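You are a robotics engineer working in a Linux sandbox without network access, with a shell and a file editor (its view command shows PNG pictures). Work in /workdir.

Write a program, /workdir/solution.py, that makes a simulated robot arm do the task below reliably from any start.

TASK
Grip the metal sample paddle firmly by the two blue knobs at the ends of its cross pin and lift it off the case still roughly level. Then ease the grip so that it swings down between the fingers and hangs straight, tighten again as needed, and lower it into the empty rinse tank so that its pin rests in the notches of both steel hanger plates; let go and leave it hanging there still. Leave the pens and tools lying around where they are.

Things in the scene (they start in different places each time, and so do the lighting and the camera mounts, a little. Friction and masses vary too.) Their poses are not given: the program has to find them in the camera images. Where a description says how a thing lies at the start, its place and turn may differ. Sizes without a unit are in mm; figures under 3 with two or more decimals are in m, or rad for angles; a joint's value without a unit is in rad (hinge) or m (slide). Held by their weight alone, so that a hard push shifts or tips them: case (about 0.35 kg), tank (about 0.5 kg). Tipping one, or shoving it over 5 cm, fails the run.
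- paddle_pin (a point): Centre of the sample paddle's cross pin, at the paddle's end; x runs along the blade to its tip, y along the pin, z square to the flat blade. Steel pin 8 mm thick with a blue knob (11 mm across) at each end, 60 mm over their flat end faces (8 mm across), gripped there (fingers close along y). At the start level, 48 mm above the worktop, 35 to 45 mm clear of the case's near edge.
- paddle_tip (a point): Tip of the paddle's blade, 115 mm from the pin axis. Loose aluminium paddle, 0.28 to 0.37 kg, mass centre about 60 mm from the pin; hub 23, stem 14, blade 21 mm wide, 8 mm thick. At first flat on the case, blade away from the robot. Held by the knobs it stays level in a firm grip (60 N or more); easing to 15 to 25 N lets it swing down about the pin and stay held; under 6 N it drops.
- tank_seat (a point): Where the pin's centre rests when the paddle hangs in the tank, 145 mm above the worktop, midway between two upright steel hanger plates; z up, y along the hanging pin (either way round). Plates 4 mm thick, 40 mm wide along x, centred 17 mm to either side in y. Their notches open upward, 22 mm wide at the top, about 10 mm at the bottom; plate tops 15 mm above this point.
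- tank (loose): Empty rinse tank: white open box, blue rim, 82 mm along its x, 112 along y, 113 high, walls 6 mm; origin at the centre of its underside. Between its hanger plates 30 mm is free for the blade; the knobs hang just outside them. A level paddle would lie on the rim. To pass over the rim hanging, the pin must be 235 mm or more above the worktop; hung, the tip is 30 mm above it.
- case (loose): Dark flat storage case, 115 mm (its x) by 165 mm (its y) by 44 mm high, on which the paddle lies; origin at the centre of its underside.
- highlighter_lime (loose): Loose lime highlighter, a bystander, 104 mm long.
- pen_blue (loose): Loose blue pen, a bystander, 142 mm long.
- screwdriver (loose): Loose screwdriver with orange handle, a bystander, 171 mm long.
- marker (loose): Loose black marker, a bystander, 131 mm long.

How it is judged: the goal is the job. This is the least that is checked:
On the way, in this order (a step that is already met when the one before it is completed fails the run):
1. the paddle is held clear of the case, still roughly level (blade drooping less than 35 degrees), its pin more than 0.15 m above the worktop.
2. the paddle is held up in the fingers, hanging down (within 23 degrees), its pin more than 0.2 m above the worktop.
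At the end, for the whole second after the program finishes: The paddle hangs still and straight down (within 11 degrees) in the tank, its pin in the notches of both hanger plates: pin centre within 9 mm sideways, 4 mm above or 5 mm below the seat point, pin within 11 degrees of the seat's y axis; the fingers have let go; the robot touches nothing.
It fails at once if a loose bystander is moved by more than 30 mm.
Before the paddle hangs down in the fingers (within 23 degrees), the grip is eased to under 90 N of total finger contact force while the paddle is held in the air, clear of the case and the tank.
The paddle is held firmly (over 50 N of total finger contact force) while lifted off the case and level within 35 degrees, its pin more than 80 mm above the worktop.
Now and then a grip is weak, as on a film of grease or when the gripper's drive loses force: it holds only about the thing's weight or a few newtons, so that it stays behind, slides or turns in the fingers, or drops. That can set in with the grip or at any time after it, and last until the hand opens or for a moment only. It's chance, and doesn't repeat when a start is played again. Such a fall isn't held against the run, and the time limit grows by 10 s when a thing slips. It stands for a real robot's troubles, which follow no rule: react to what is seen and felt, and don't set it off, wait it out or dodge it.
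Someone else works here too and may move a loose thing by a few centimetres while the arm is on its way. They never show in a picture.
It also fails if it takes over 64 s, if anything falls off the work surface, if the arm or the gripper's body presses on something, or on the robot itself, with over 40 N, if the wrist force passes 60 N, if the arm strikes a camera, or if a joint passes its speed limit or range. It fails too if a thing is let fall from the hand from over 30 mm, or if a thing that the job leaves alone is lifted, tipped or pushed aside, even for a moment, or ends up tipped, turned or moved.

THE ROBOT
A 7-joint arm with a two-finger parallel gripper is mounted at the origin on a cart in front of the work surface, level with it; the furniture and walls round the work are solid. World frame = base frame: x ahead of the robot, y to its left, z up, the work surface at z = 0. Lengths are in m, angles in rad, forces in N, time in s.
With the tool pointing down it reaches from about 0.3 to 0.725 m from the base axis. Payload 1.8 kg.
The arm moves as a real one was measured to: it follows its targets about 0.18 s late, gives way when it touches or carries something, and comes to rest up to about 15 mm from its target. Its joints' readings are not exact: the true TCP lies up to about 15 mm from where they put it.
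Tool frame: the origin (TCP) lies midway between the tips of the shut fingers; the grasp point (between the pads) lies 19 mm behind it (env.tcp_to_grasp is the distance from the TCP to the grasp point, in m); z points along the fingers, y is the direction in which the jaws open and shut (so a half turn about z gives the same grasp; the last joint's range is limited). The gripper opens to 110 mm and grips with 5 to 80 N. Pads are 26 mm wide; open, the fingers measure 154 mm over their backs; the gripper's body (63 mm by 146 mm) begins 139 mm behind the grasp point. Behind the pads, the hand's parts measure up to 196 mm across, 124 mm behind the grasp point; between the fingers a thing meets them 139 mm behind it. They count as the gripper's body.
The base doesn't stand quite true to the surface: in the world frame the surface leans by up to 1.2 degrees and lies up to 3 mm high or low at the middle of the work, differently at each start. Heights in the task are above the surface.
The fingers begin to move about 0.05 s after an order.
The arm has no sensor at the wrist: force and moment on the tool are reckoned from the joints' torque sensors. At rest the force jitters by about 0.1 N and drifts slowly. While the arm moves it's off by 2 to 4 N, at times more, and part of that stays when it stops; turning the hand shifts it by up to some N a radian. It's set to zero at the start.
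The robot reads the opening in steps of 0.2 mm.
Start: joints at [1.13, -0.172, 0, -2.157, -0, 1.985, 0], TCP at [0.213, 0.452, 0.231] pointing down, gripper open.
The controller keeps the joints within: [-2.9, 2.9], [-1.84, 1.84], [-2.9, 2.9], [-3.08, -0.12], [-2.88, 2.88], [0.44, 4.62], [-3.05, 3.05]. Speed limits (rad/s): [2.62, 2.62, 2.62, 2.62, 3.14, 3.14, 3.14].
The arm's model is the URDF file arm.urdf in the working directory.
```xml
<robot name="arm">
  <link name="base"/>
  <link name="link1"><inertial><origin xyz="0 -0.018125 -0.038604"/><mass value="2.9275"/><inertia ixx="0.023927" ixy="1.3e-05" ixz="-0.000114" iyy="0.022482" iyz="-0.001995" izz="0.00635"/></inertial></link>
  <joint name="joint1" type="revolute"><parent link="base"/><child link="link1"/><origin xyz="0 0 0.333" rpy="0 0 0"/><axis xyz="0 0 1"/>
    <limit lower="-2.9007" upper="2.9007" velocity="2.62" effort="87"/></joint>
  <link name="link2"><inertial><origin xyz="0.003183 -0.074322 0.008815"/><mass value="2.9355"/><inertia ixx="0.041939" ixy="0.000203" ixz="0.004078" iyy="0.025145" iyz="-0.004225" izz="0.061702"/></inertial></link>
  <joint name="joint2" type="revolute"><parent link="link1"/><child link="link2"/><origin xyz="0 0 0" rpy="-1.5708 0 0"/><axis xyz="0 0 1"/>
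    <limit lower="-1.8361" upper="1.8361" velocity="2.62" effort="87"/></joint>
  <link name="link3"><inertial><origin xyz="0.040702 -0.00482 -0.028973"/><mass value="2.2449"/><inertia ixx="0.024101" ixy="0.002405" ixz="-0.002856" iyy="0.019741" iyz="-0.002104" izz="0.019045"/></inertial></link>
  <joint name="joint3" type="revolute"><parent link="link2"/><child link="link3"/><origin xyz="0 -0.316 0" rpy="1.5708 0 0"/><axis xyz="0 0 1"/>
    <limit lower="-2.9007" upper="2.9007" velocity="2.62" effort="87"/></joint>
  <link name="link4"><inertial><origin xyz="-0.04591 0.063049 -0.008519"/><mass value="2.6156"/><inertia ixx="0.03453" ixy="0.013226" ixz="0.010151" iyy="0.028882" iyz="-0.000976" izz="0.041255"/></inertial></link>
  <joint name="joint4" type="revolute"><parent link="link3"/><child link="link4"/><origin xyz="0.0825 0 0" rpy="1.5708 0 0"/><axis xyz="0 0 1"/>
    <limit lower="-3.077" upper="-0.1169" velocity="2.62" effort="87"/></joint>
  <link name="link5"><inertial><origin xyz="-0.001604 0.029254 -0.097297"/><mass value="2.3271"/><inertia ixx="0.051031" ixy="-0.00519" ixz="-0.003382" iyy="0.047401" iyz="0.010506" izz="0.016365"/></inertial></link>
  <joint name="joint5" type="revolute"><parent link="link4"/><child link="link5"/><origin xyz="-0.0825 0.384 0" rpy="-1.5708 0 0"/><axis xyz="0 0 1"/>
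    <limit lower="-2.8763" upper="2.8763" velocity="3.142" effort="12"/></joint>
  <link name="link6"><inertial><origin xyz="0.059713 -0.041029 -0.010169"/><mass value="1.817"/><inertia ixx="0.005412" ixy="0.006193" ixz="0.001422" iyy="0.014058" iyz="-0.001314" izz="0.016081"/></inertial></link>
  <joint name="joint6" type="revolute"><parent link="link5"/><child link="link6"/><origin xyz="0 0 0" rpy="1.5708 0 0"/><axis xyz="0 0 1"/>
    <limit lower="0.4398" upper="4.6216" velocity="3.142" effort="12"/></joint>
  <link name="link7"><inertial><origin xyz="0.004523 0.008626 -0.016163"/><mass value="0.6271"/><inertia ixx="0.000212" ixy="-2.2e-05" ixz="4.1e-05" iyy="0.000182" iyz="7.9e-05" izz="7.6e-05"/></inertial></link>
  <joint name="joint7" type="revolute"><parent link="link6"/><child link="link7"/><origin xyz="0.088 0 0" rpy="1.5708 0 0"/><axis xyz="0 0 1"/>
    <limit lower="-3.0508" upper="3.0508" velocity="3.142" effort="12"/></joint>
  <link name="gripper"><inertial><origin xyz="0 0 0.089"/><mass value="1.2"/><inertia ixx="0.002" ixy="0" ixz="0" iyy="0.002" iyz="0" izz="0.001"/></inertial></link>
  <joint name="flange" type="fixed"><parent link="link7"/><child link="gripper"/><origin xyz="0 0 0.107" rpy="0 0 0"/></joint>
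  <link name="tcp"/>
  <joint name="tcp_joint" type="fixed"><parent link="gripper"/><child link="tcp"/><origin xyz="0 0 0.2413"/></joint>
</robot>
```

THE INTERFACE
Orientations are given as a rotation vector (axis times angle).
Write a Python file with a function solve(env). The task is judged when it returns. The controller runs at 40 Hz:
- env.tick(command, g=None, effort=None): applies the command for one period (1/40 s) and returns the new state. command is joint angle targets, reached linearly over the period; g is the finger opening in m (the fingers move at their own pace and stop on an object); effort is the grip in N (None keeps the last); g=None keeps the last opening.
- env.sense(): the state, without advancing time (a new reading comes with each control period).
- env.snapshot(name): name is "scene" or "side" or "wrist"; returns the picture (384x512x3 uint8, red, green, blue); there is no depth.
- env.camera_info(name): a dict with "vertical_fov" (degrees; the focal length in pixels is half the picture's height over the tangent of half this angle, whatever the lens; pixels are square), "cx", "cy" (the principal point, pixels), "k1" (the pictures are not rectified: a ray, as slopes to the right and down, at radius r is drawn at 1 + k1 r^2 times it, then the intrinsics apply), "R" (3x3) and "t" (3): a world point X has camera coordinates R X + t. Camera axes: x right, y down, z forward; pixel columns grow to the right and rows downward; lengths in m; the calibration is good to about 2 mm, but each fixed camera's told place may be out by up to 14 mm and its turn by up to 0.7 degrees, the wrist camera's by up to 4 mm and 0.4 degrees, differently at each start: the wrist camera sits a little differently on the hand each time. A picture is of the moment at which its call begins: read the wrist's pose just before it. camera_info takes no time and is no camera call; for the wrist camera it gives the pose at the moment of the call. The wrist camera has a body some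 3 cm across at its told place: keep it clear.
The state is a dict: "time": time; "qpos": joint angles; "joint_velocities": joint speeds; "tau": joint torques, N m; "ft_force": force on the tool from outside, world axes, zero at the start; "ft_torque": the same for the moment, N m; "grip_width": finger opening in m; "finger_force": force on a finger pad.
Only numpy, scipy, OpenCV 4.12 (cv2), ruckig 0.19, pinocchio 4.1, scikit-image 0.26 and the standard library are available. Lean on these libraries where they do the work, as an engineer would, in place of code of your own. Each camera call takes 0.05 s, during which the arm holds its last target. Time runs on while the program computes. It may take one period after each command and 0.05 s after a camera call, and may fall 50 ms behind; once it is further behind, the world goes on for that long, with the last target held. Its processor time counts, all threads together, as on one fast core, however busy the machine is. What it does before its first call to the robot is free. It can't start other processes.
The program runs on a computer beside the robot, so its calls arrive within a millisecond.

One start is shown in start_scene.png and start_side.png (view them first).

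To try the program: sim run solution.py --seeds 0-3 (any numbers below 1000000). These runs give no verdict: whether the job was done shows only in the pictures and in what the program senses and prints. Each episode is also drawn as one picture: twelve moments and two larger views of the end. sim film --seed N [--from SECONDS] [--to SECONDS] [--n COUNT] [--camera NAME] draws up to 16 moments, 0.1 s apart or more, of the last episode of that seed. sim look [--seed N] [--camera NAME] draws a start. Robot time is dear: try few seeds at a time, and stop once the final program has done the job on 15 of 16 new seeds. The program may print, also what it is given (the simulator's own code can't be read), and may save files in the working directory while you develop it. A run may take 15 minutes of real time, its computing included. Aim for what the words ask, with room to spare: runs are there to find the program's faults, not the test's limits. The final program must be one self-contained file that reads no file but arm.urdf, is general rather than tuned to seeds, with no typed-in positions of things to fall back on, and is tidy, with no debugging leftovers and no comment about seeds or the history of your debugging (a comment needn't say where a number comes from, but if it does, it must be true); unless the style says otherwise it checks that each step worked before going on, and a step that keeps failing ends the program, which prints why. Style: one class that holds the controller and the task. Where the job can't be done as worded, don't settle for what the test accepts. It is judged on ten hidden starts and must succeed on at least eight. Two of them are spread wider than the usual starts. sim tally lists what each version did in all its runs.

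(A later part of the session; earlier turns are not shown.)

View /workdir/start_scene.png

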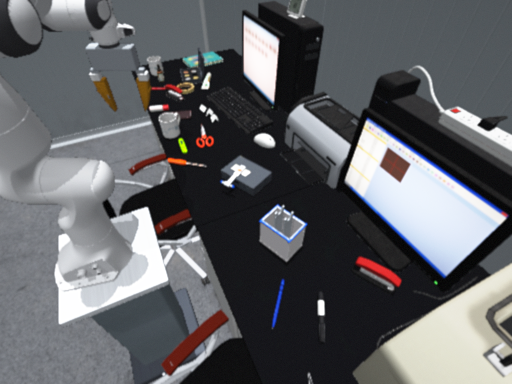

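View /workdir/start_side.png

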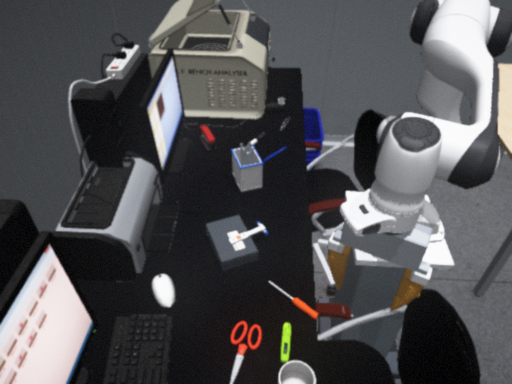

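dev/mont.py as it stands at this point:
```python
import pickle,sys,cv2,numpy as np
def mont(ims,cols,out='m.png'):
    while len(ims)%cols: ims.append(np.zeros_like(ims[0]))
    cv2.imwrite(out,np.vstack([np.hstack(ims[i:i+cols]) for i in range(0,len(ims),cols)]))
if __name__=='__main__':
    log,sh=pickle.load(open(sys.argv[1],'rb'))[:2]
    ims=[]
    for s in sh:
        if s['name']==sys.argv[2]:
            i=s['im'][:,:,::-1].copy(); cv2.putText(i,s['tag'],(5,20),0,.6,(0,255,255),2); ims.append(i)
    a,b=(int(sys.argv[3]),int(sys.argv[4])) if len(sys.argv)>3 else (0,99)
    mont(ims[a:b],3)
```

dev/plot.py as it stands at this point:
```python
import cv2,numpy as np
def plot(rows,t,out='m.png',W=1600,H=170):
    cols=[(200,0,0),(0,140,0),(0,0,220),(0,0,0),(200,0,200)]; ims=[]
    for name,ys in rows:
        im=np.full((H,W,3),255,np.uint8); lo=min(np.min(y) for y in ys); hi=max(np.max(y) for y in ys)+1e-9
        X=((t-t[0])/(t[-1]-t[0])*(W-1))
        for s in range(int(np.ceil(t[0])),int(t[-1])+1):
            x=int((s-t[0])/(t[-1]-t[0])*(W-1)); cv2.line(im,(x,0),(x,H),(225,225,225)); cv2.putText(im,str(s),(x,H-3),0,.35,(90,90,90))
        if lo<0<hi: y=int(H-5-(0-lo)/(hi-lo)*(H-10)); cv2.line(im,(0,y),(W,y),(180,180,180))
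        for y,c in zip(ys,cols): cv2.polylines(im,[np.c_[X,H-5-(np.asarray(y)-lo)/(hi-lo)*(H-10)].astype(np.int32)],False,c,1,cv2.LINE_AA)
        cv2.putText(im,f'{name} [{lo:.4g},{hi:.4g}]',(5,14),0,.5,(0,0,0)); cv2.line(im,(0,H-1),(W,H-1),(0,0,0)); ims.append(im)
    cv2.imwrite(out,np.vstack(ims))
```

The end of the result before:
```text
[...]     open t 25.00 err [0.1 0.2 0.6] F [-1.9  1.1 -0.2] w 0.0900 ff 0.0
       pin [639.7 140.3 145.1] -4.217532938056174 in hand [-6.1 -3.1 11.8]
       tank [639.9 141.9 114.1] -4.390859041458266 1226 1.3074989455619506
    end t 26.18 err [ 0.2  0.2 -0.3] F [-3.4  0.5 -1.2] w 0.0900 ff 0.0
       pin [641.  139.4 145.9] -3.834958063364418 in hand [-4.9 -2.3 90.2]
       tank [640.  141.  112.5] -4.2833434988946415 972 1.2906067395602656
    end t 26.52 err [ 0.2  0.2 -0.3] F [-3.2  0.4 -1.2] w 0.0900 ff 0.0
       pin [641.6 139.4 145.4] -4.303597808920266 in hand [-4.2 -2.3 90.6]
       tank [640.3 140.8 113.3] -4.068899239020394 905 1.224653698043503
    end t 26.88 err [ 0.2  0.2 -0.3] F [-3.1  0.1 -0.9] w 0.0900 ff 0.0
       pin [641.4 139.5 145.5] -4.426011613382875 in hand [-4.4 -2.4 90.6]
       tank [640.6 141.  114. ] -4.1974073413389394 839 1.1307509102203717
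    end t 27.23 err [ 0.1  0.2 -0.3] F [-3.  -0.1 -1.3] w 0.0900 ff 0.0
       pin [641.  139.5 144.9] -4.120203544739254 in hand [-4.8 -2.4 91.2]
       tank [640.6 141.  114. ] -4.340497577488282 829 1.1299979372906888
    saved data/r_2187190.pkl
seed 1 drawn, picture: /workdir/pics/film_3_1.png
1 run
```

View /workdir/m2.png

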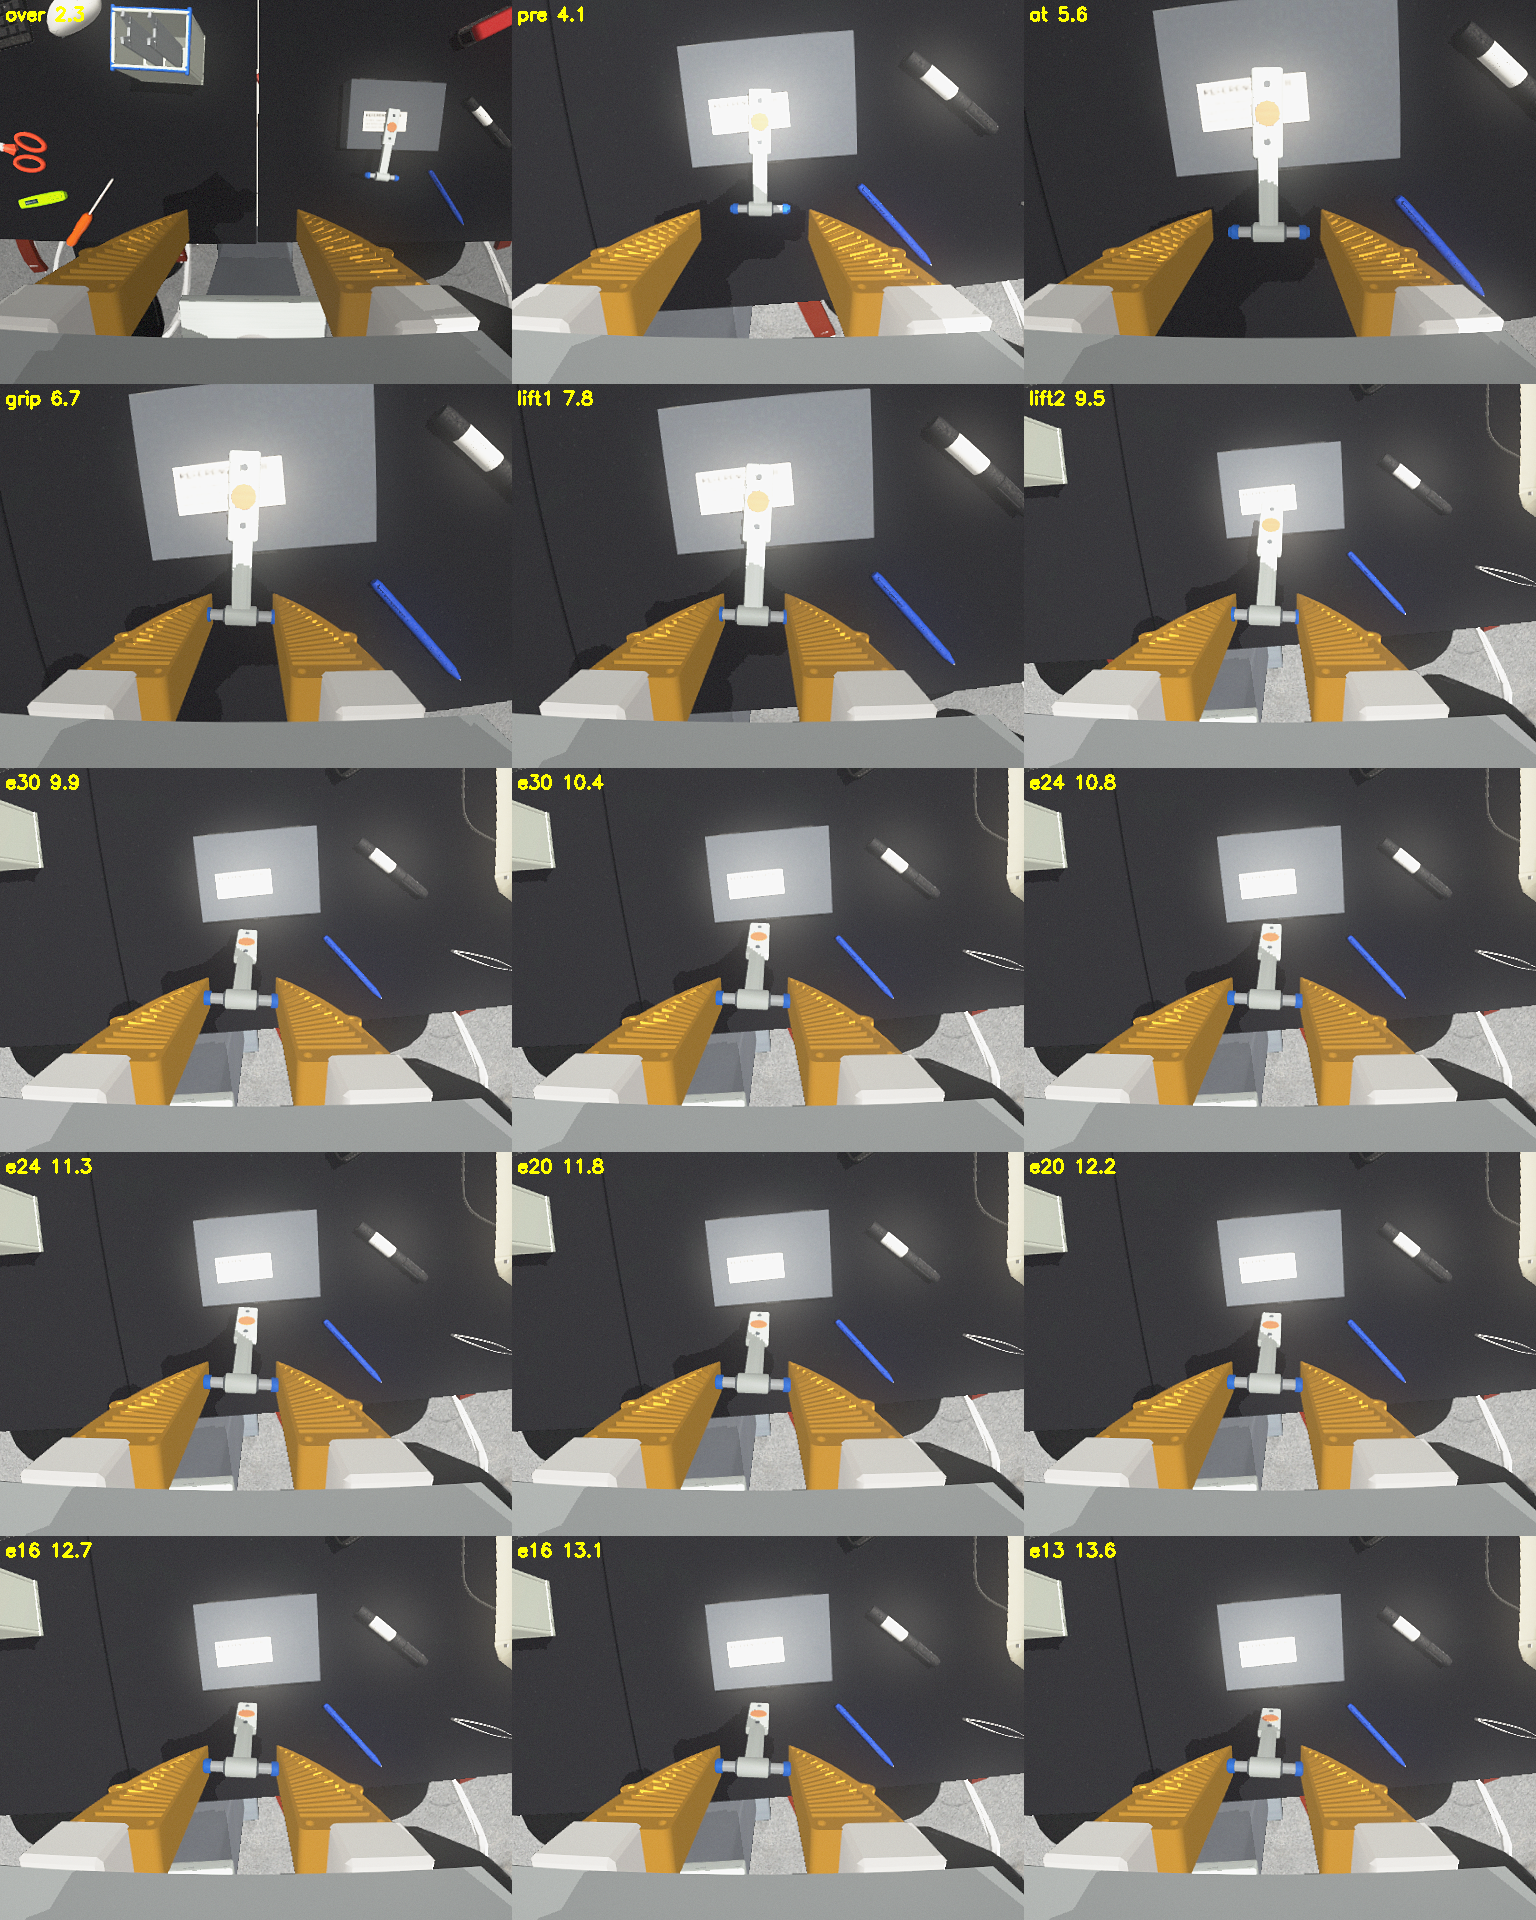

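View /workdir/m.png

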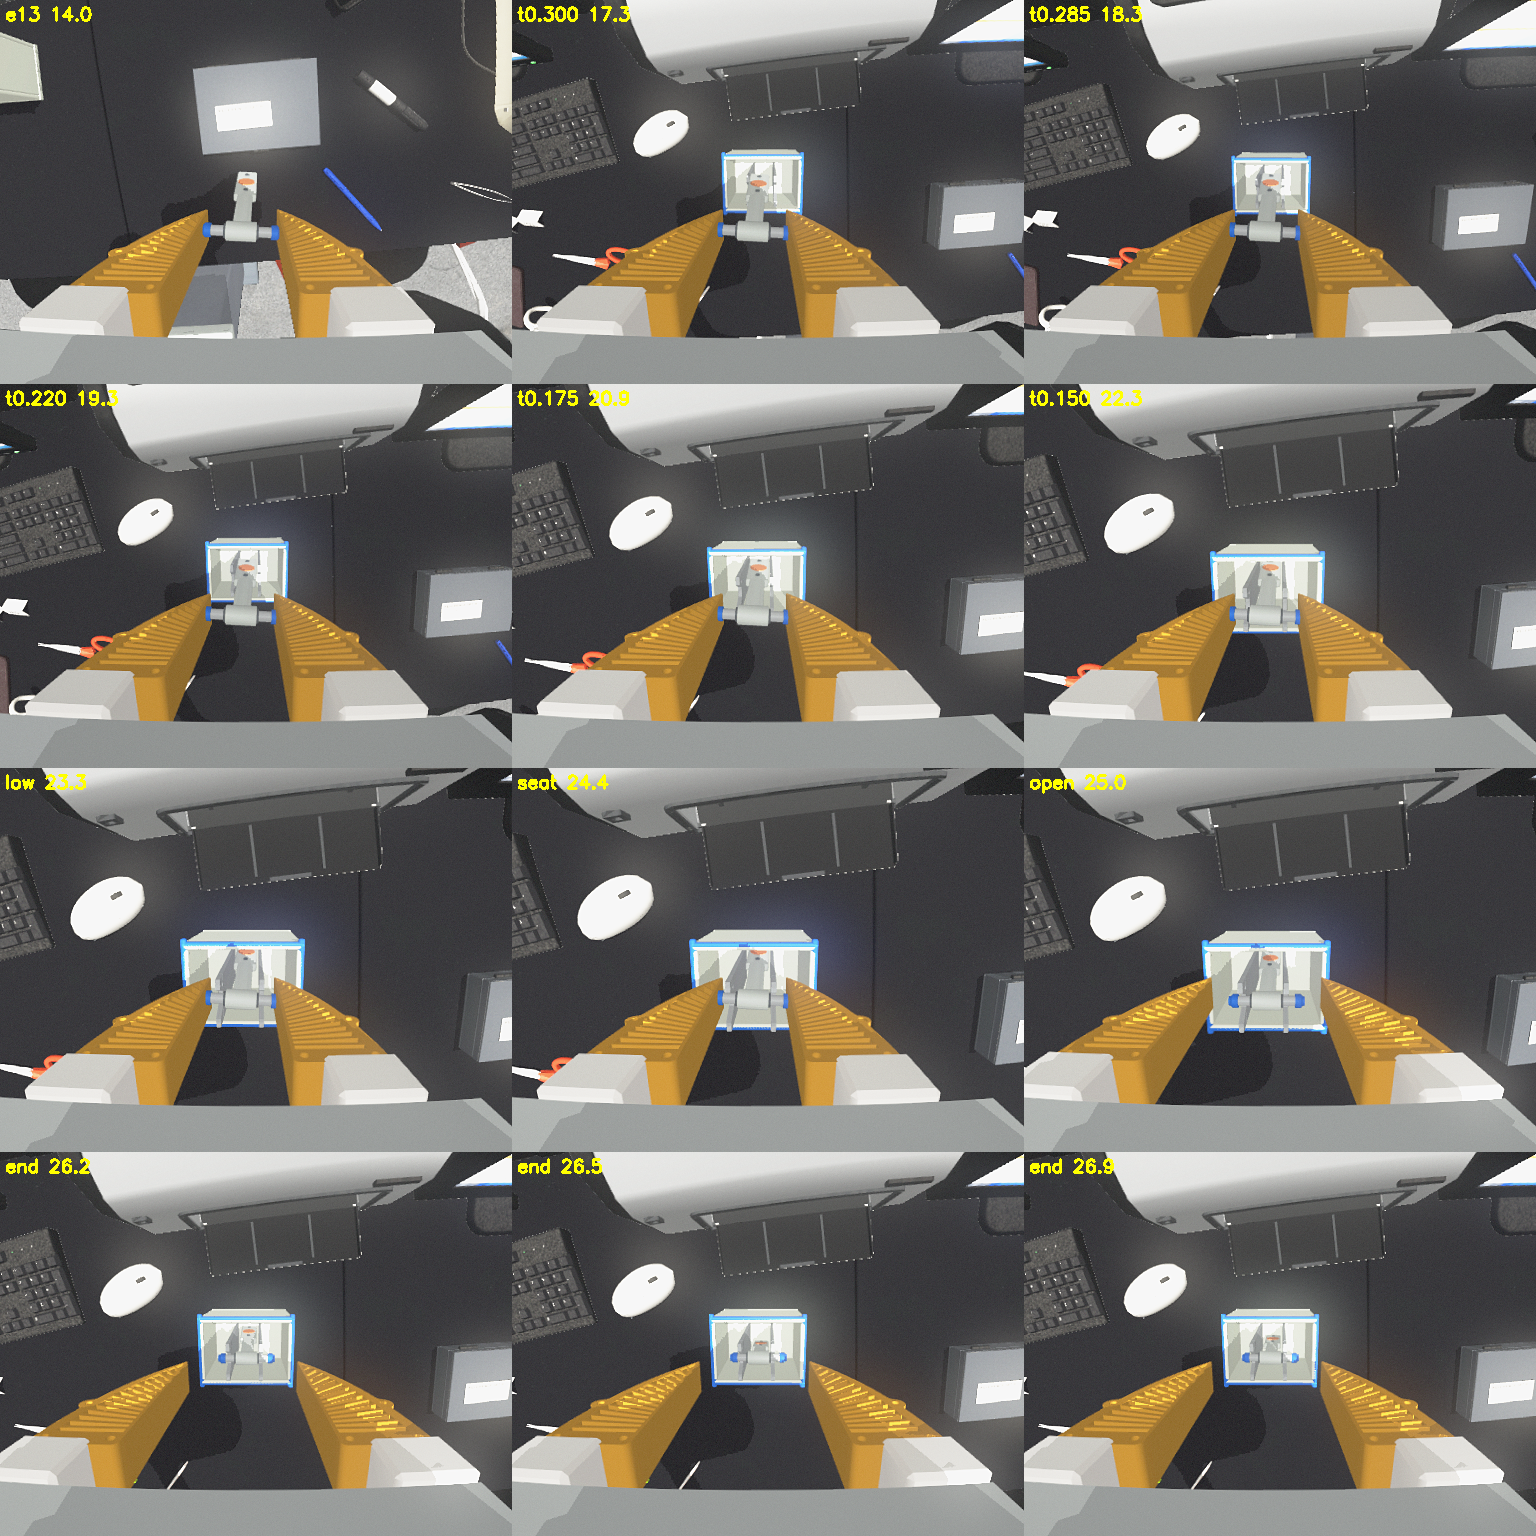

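```bash
cd /workdir; sim film --seed 1 --from 9.4 --to 14 --n 8 --camera scene; cp data/r_2187190.pkl data/s1.pkl; python3 - <<'E'
import pickle,cv2,numpy as np,sys
sys.path.insert(0,'dev')
from mont import mont
from plot import plot
log,sh=pickle.load(open('data/s1.pkl','rb'))
def crop(i,u,v,r=50): return cv2.resize(sh[i]['im'][v-r:v+r,u-r:u+r,::-1],None,fx=5,fy=5,interpolation=cv2.INTER_NEAREST)
mont([crop(i,245,205) for i in (2,3,6,15,16,20,21,22,23)],3)
A=lambda k:np.array([l[k] for l in log])
plot([('F',list(A('ft_force').T)),('M',list(A('ft_torque').T)),('w',[A('grip_width')]),('ff',[A('finger_force')]),('I',list(A('I').T[[0,1,3,5,6]])),('e',list((A('ref')-A('qpos')).clip(-.003,.003).T[[0,1,3,5,6]]))],A('time'),'m2.png')
E
```

View /workdir/m.png

View /workdir/m2.png

```text
picture: /workdir/pics/part_0_1.png
```

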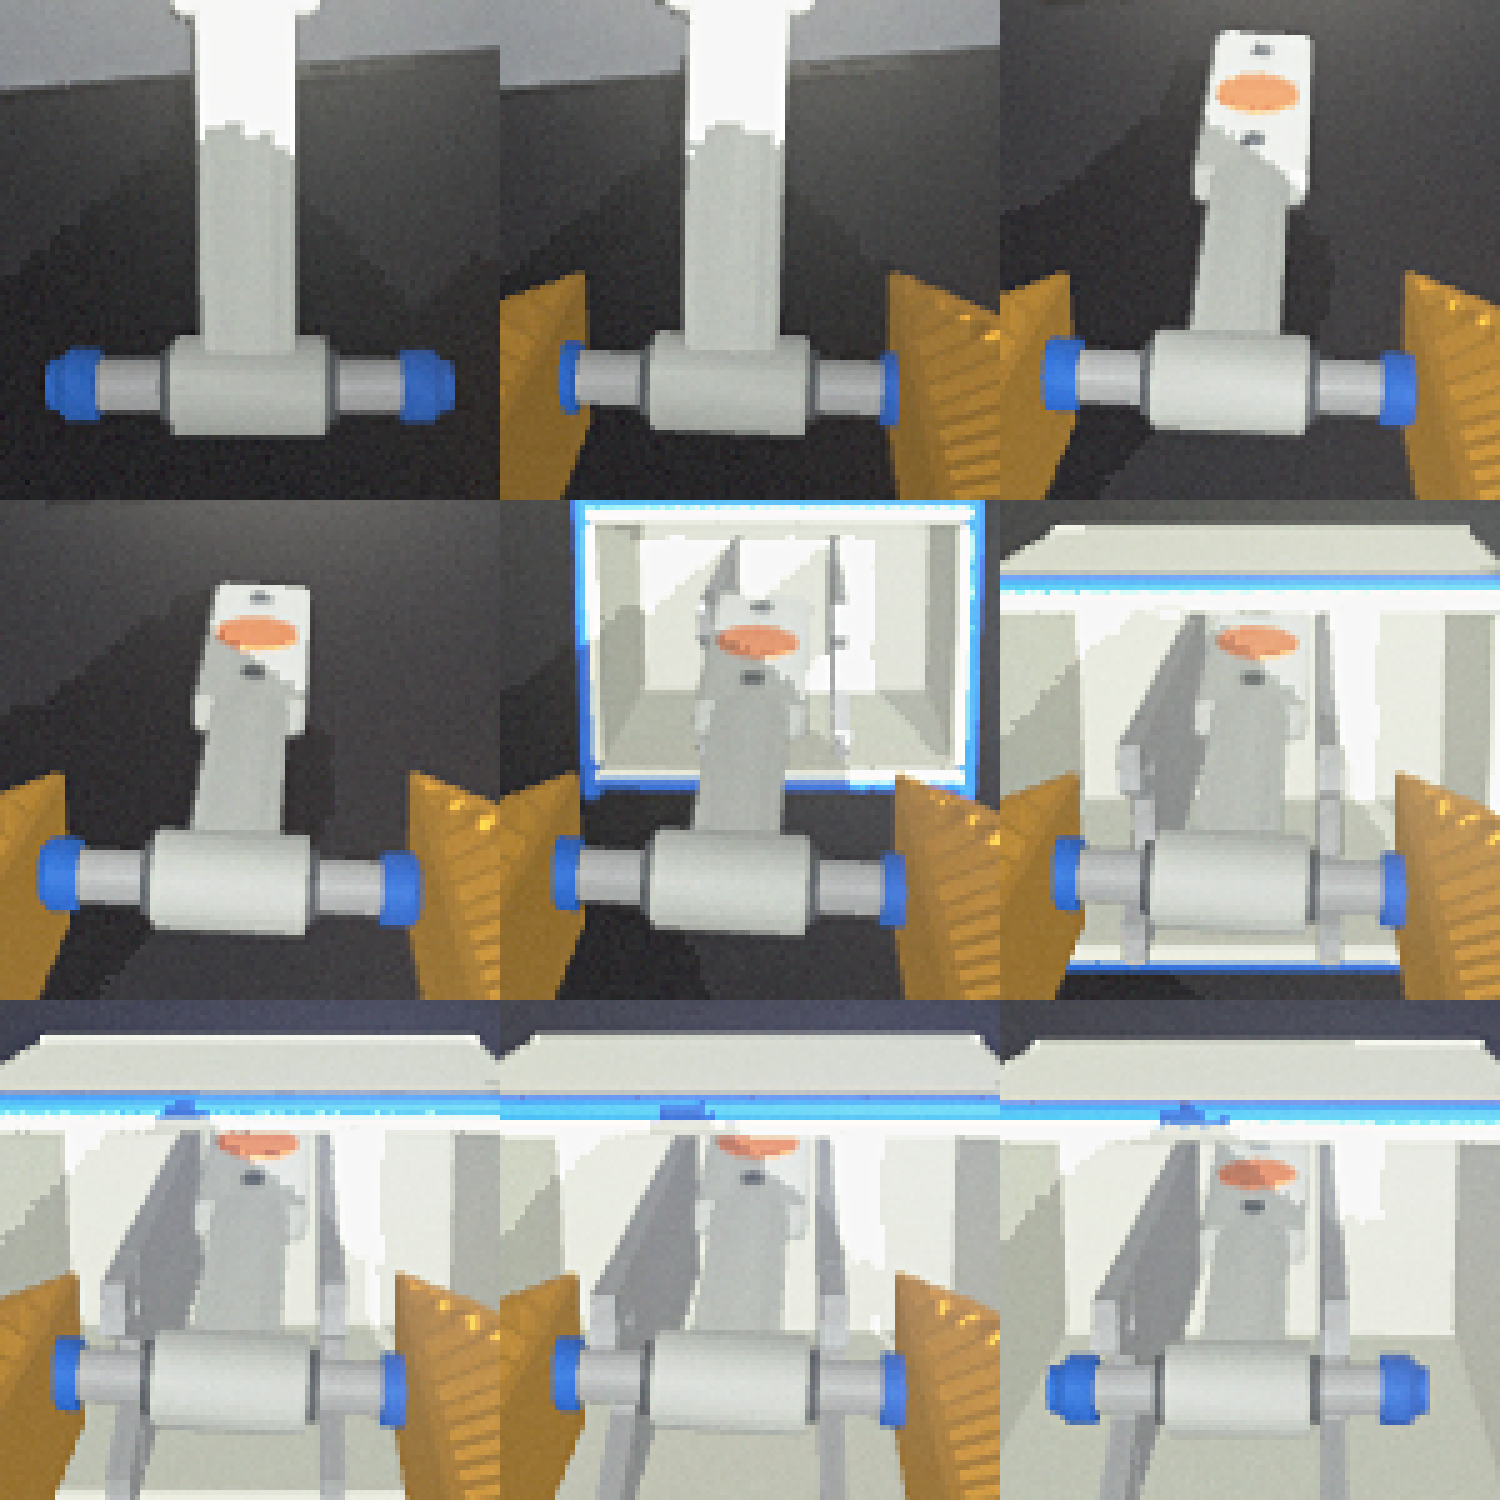

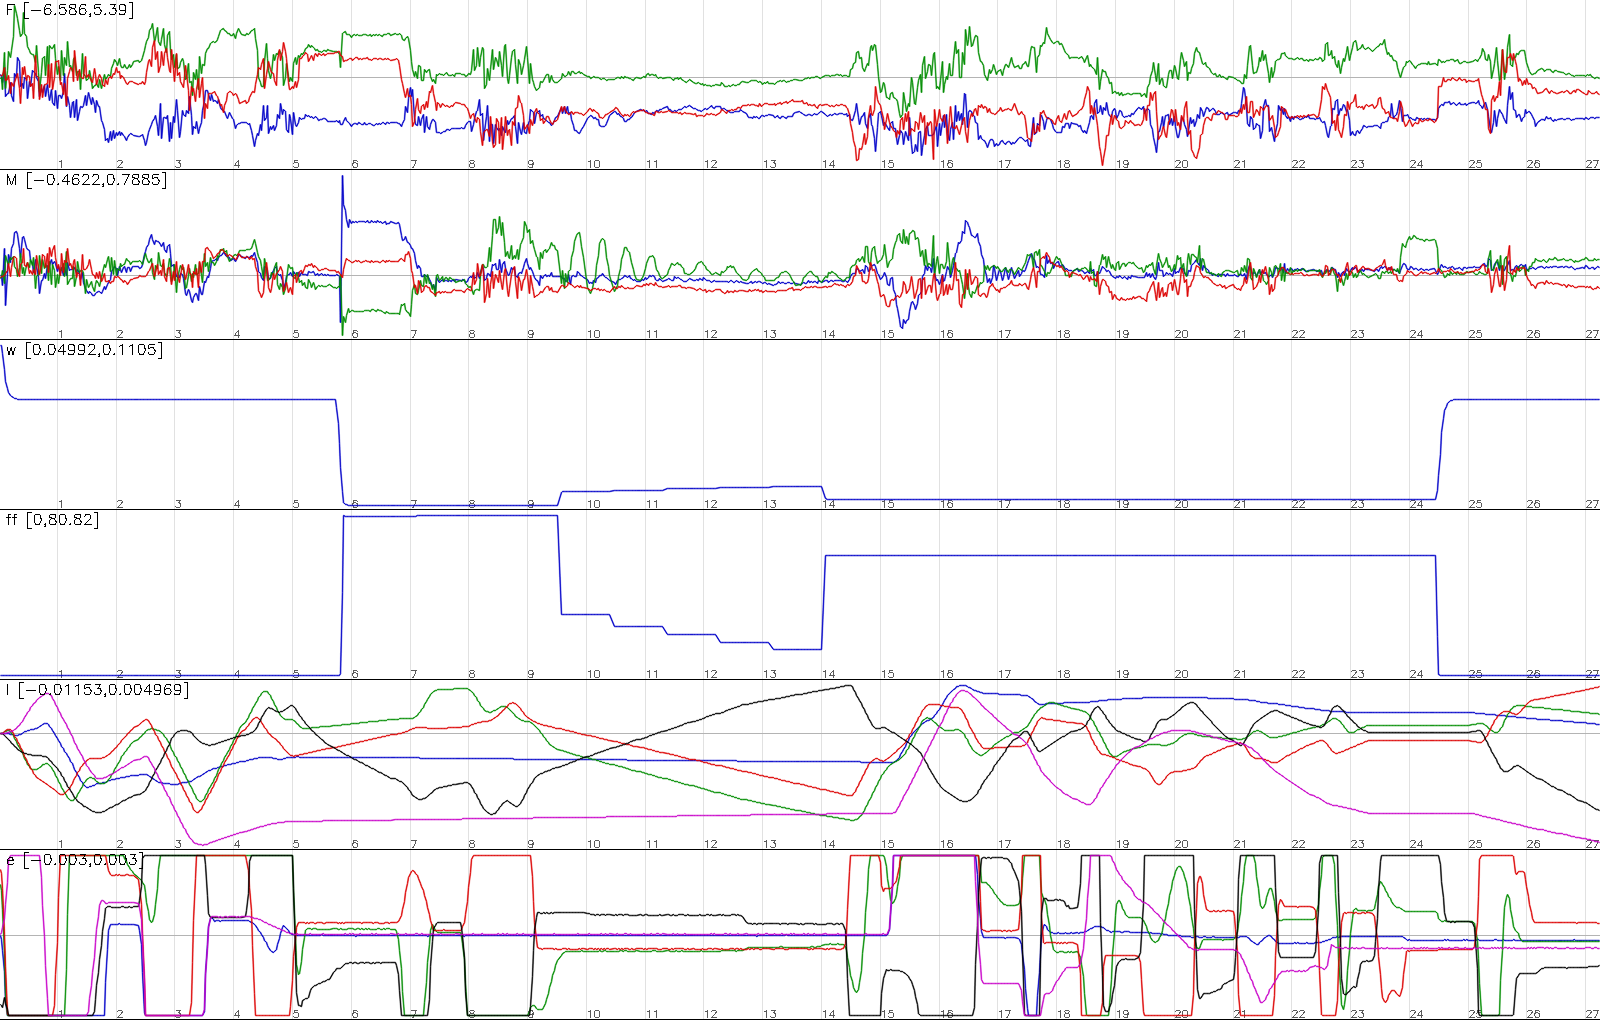

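```bash
cd /workdir; sim film --seed 1 --from 9.4 --to 10.9 --n 16 --camera scene; python3 - <<'E'
import pickle,cv2,numpy as np,sys
sys.path.insert(0,'dev')
from plot import plot
log,sh=pickle.load(open('data/s1.pkl','rb'))
log=[l for l in log if 9<l['time']<14.5]
A=lambda k:np.array([l[k] for l in log])
plot([('F',list(A('ft_force').T)),('M',list(A('ft_torque').T)),('w',[A('grip_width')])],A('time'),'m2.png',H=250)
E
```

View /workdir/pics/part_1_1.png

View /workdir/m2.png

```text
picture: /workdir/pics/part_1_1.png
```

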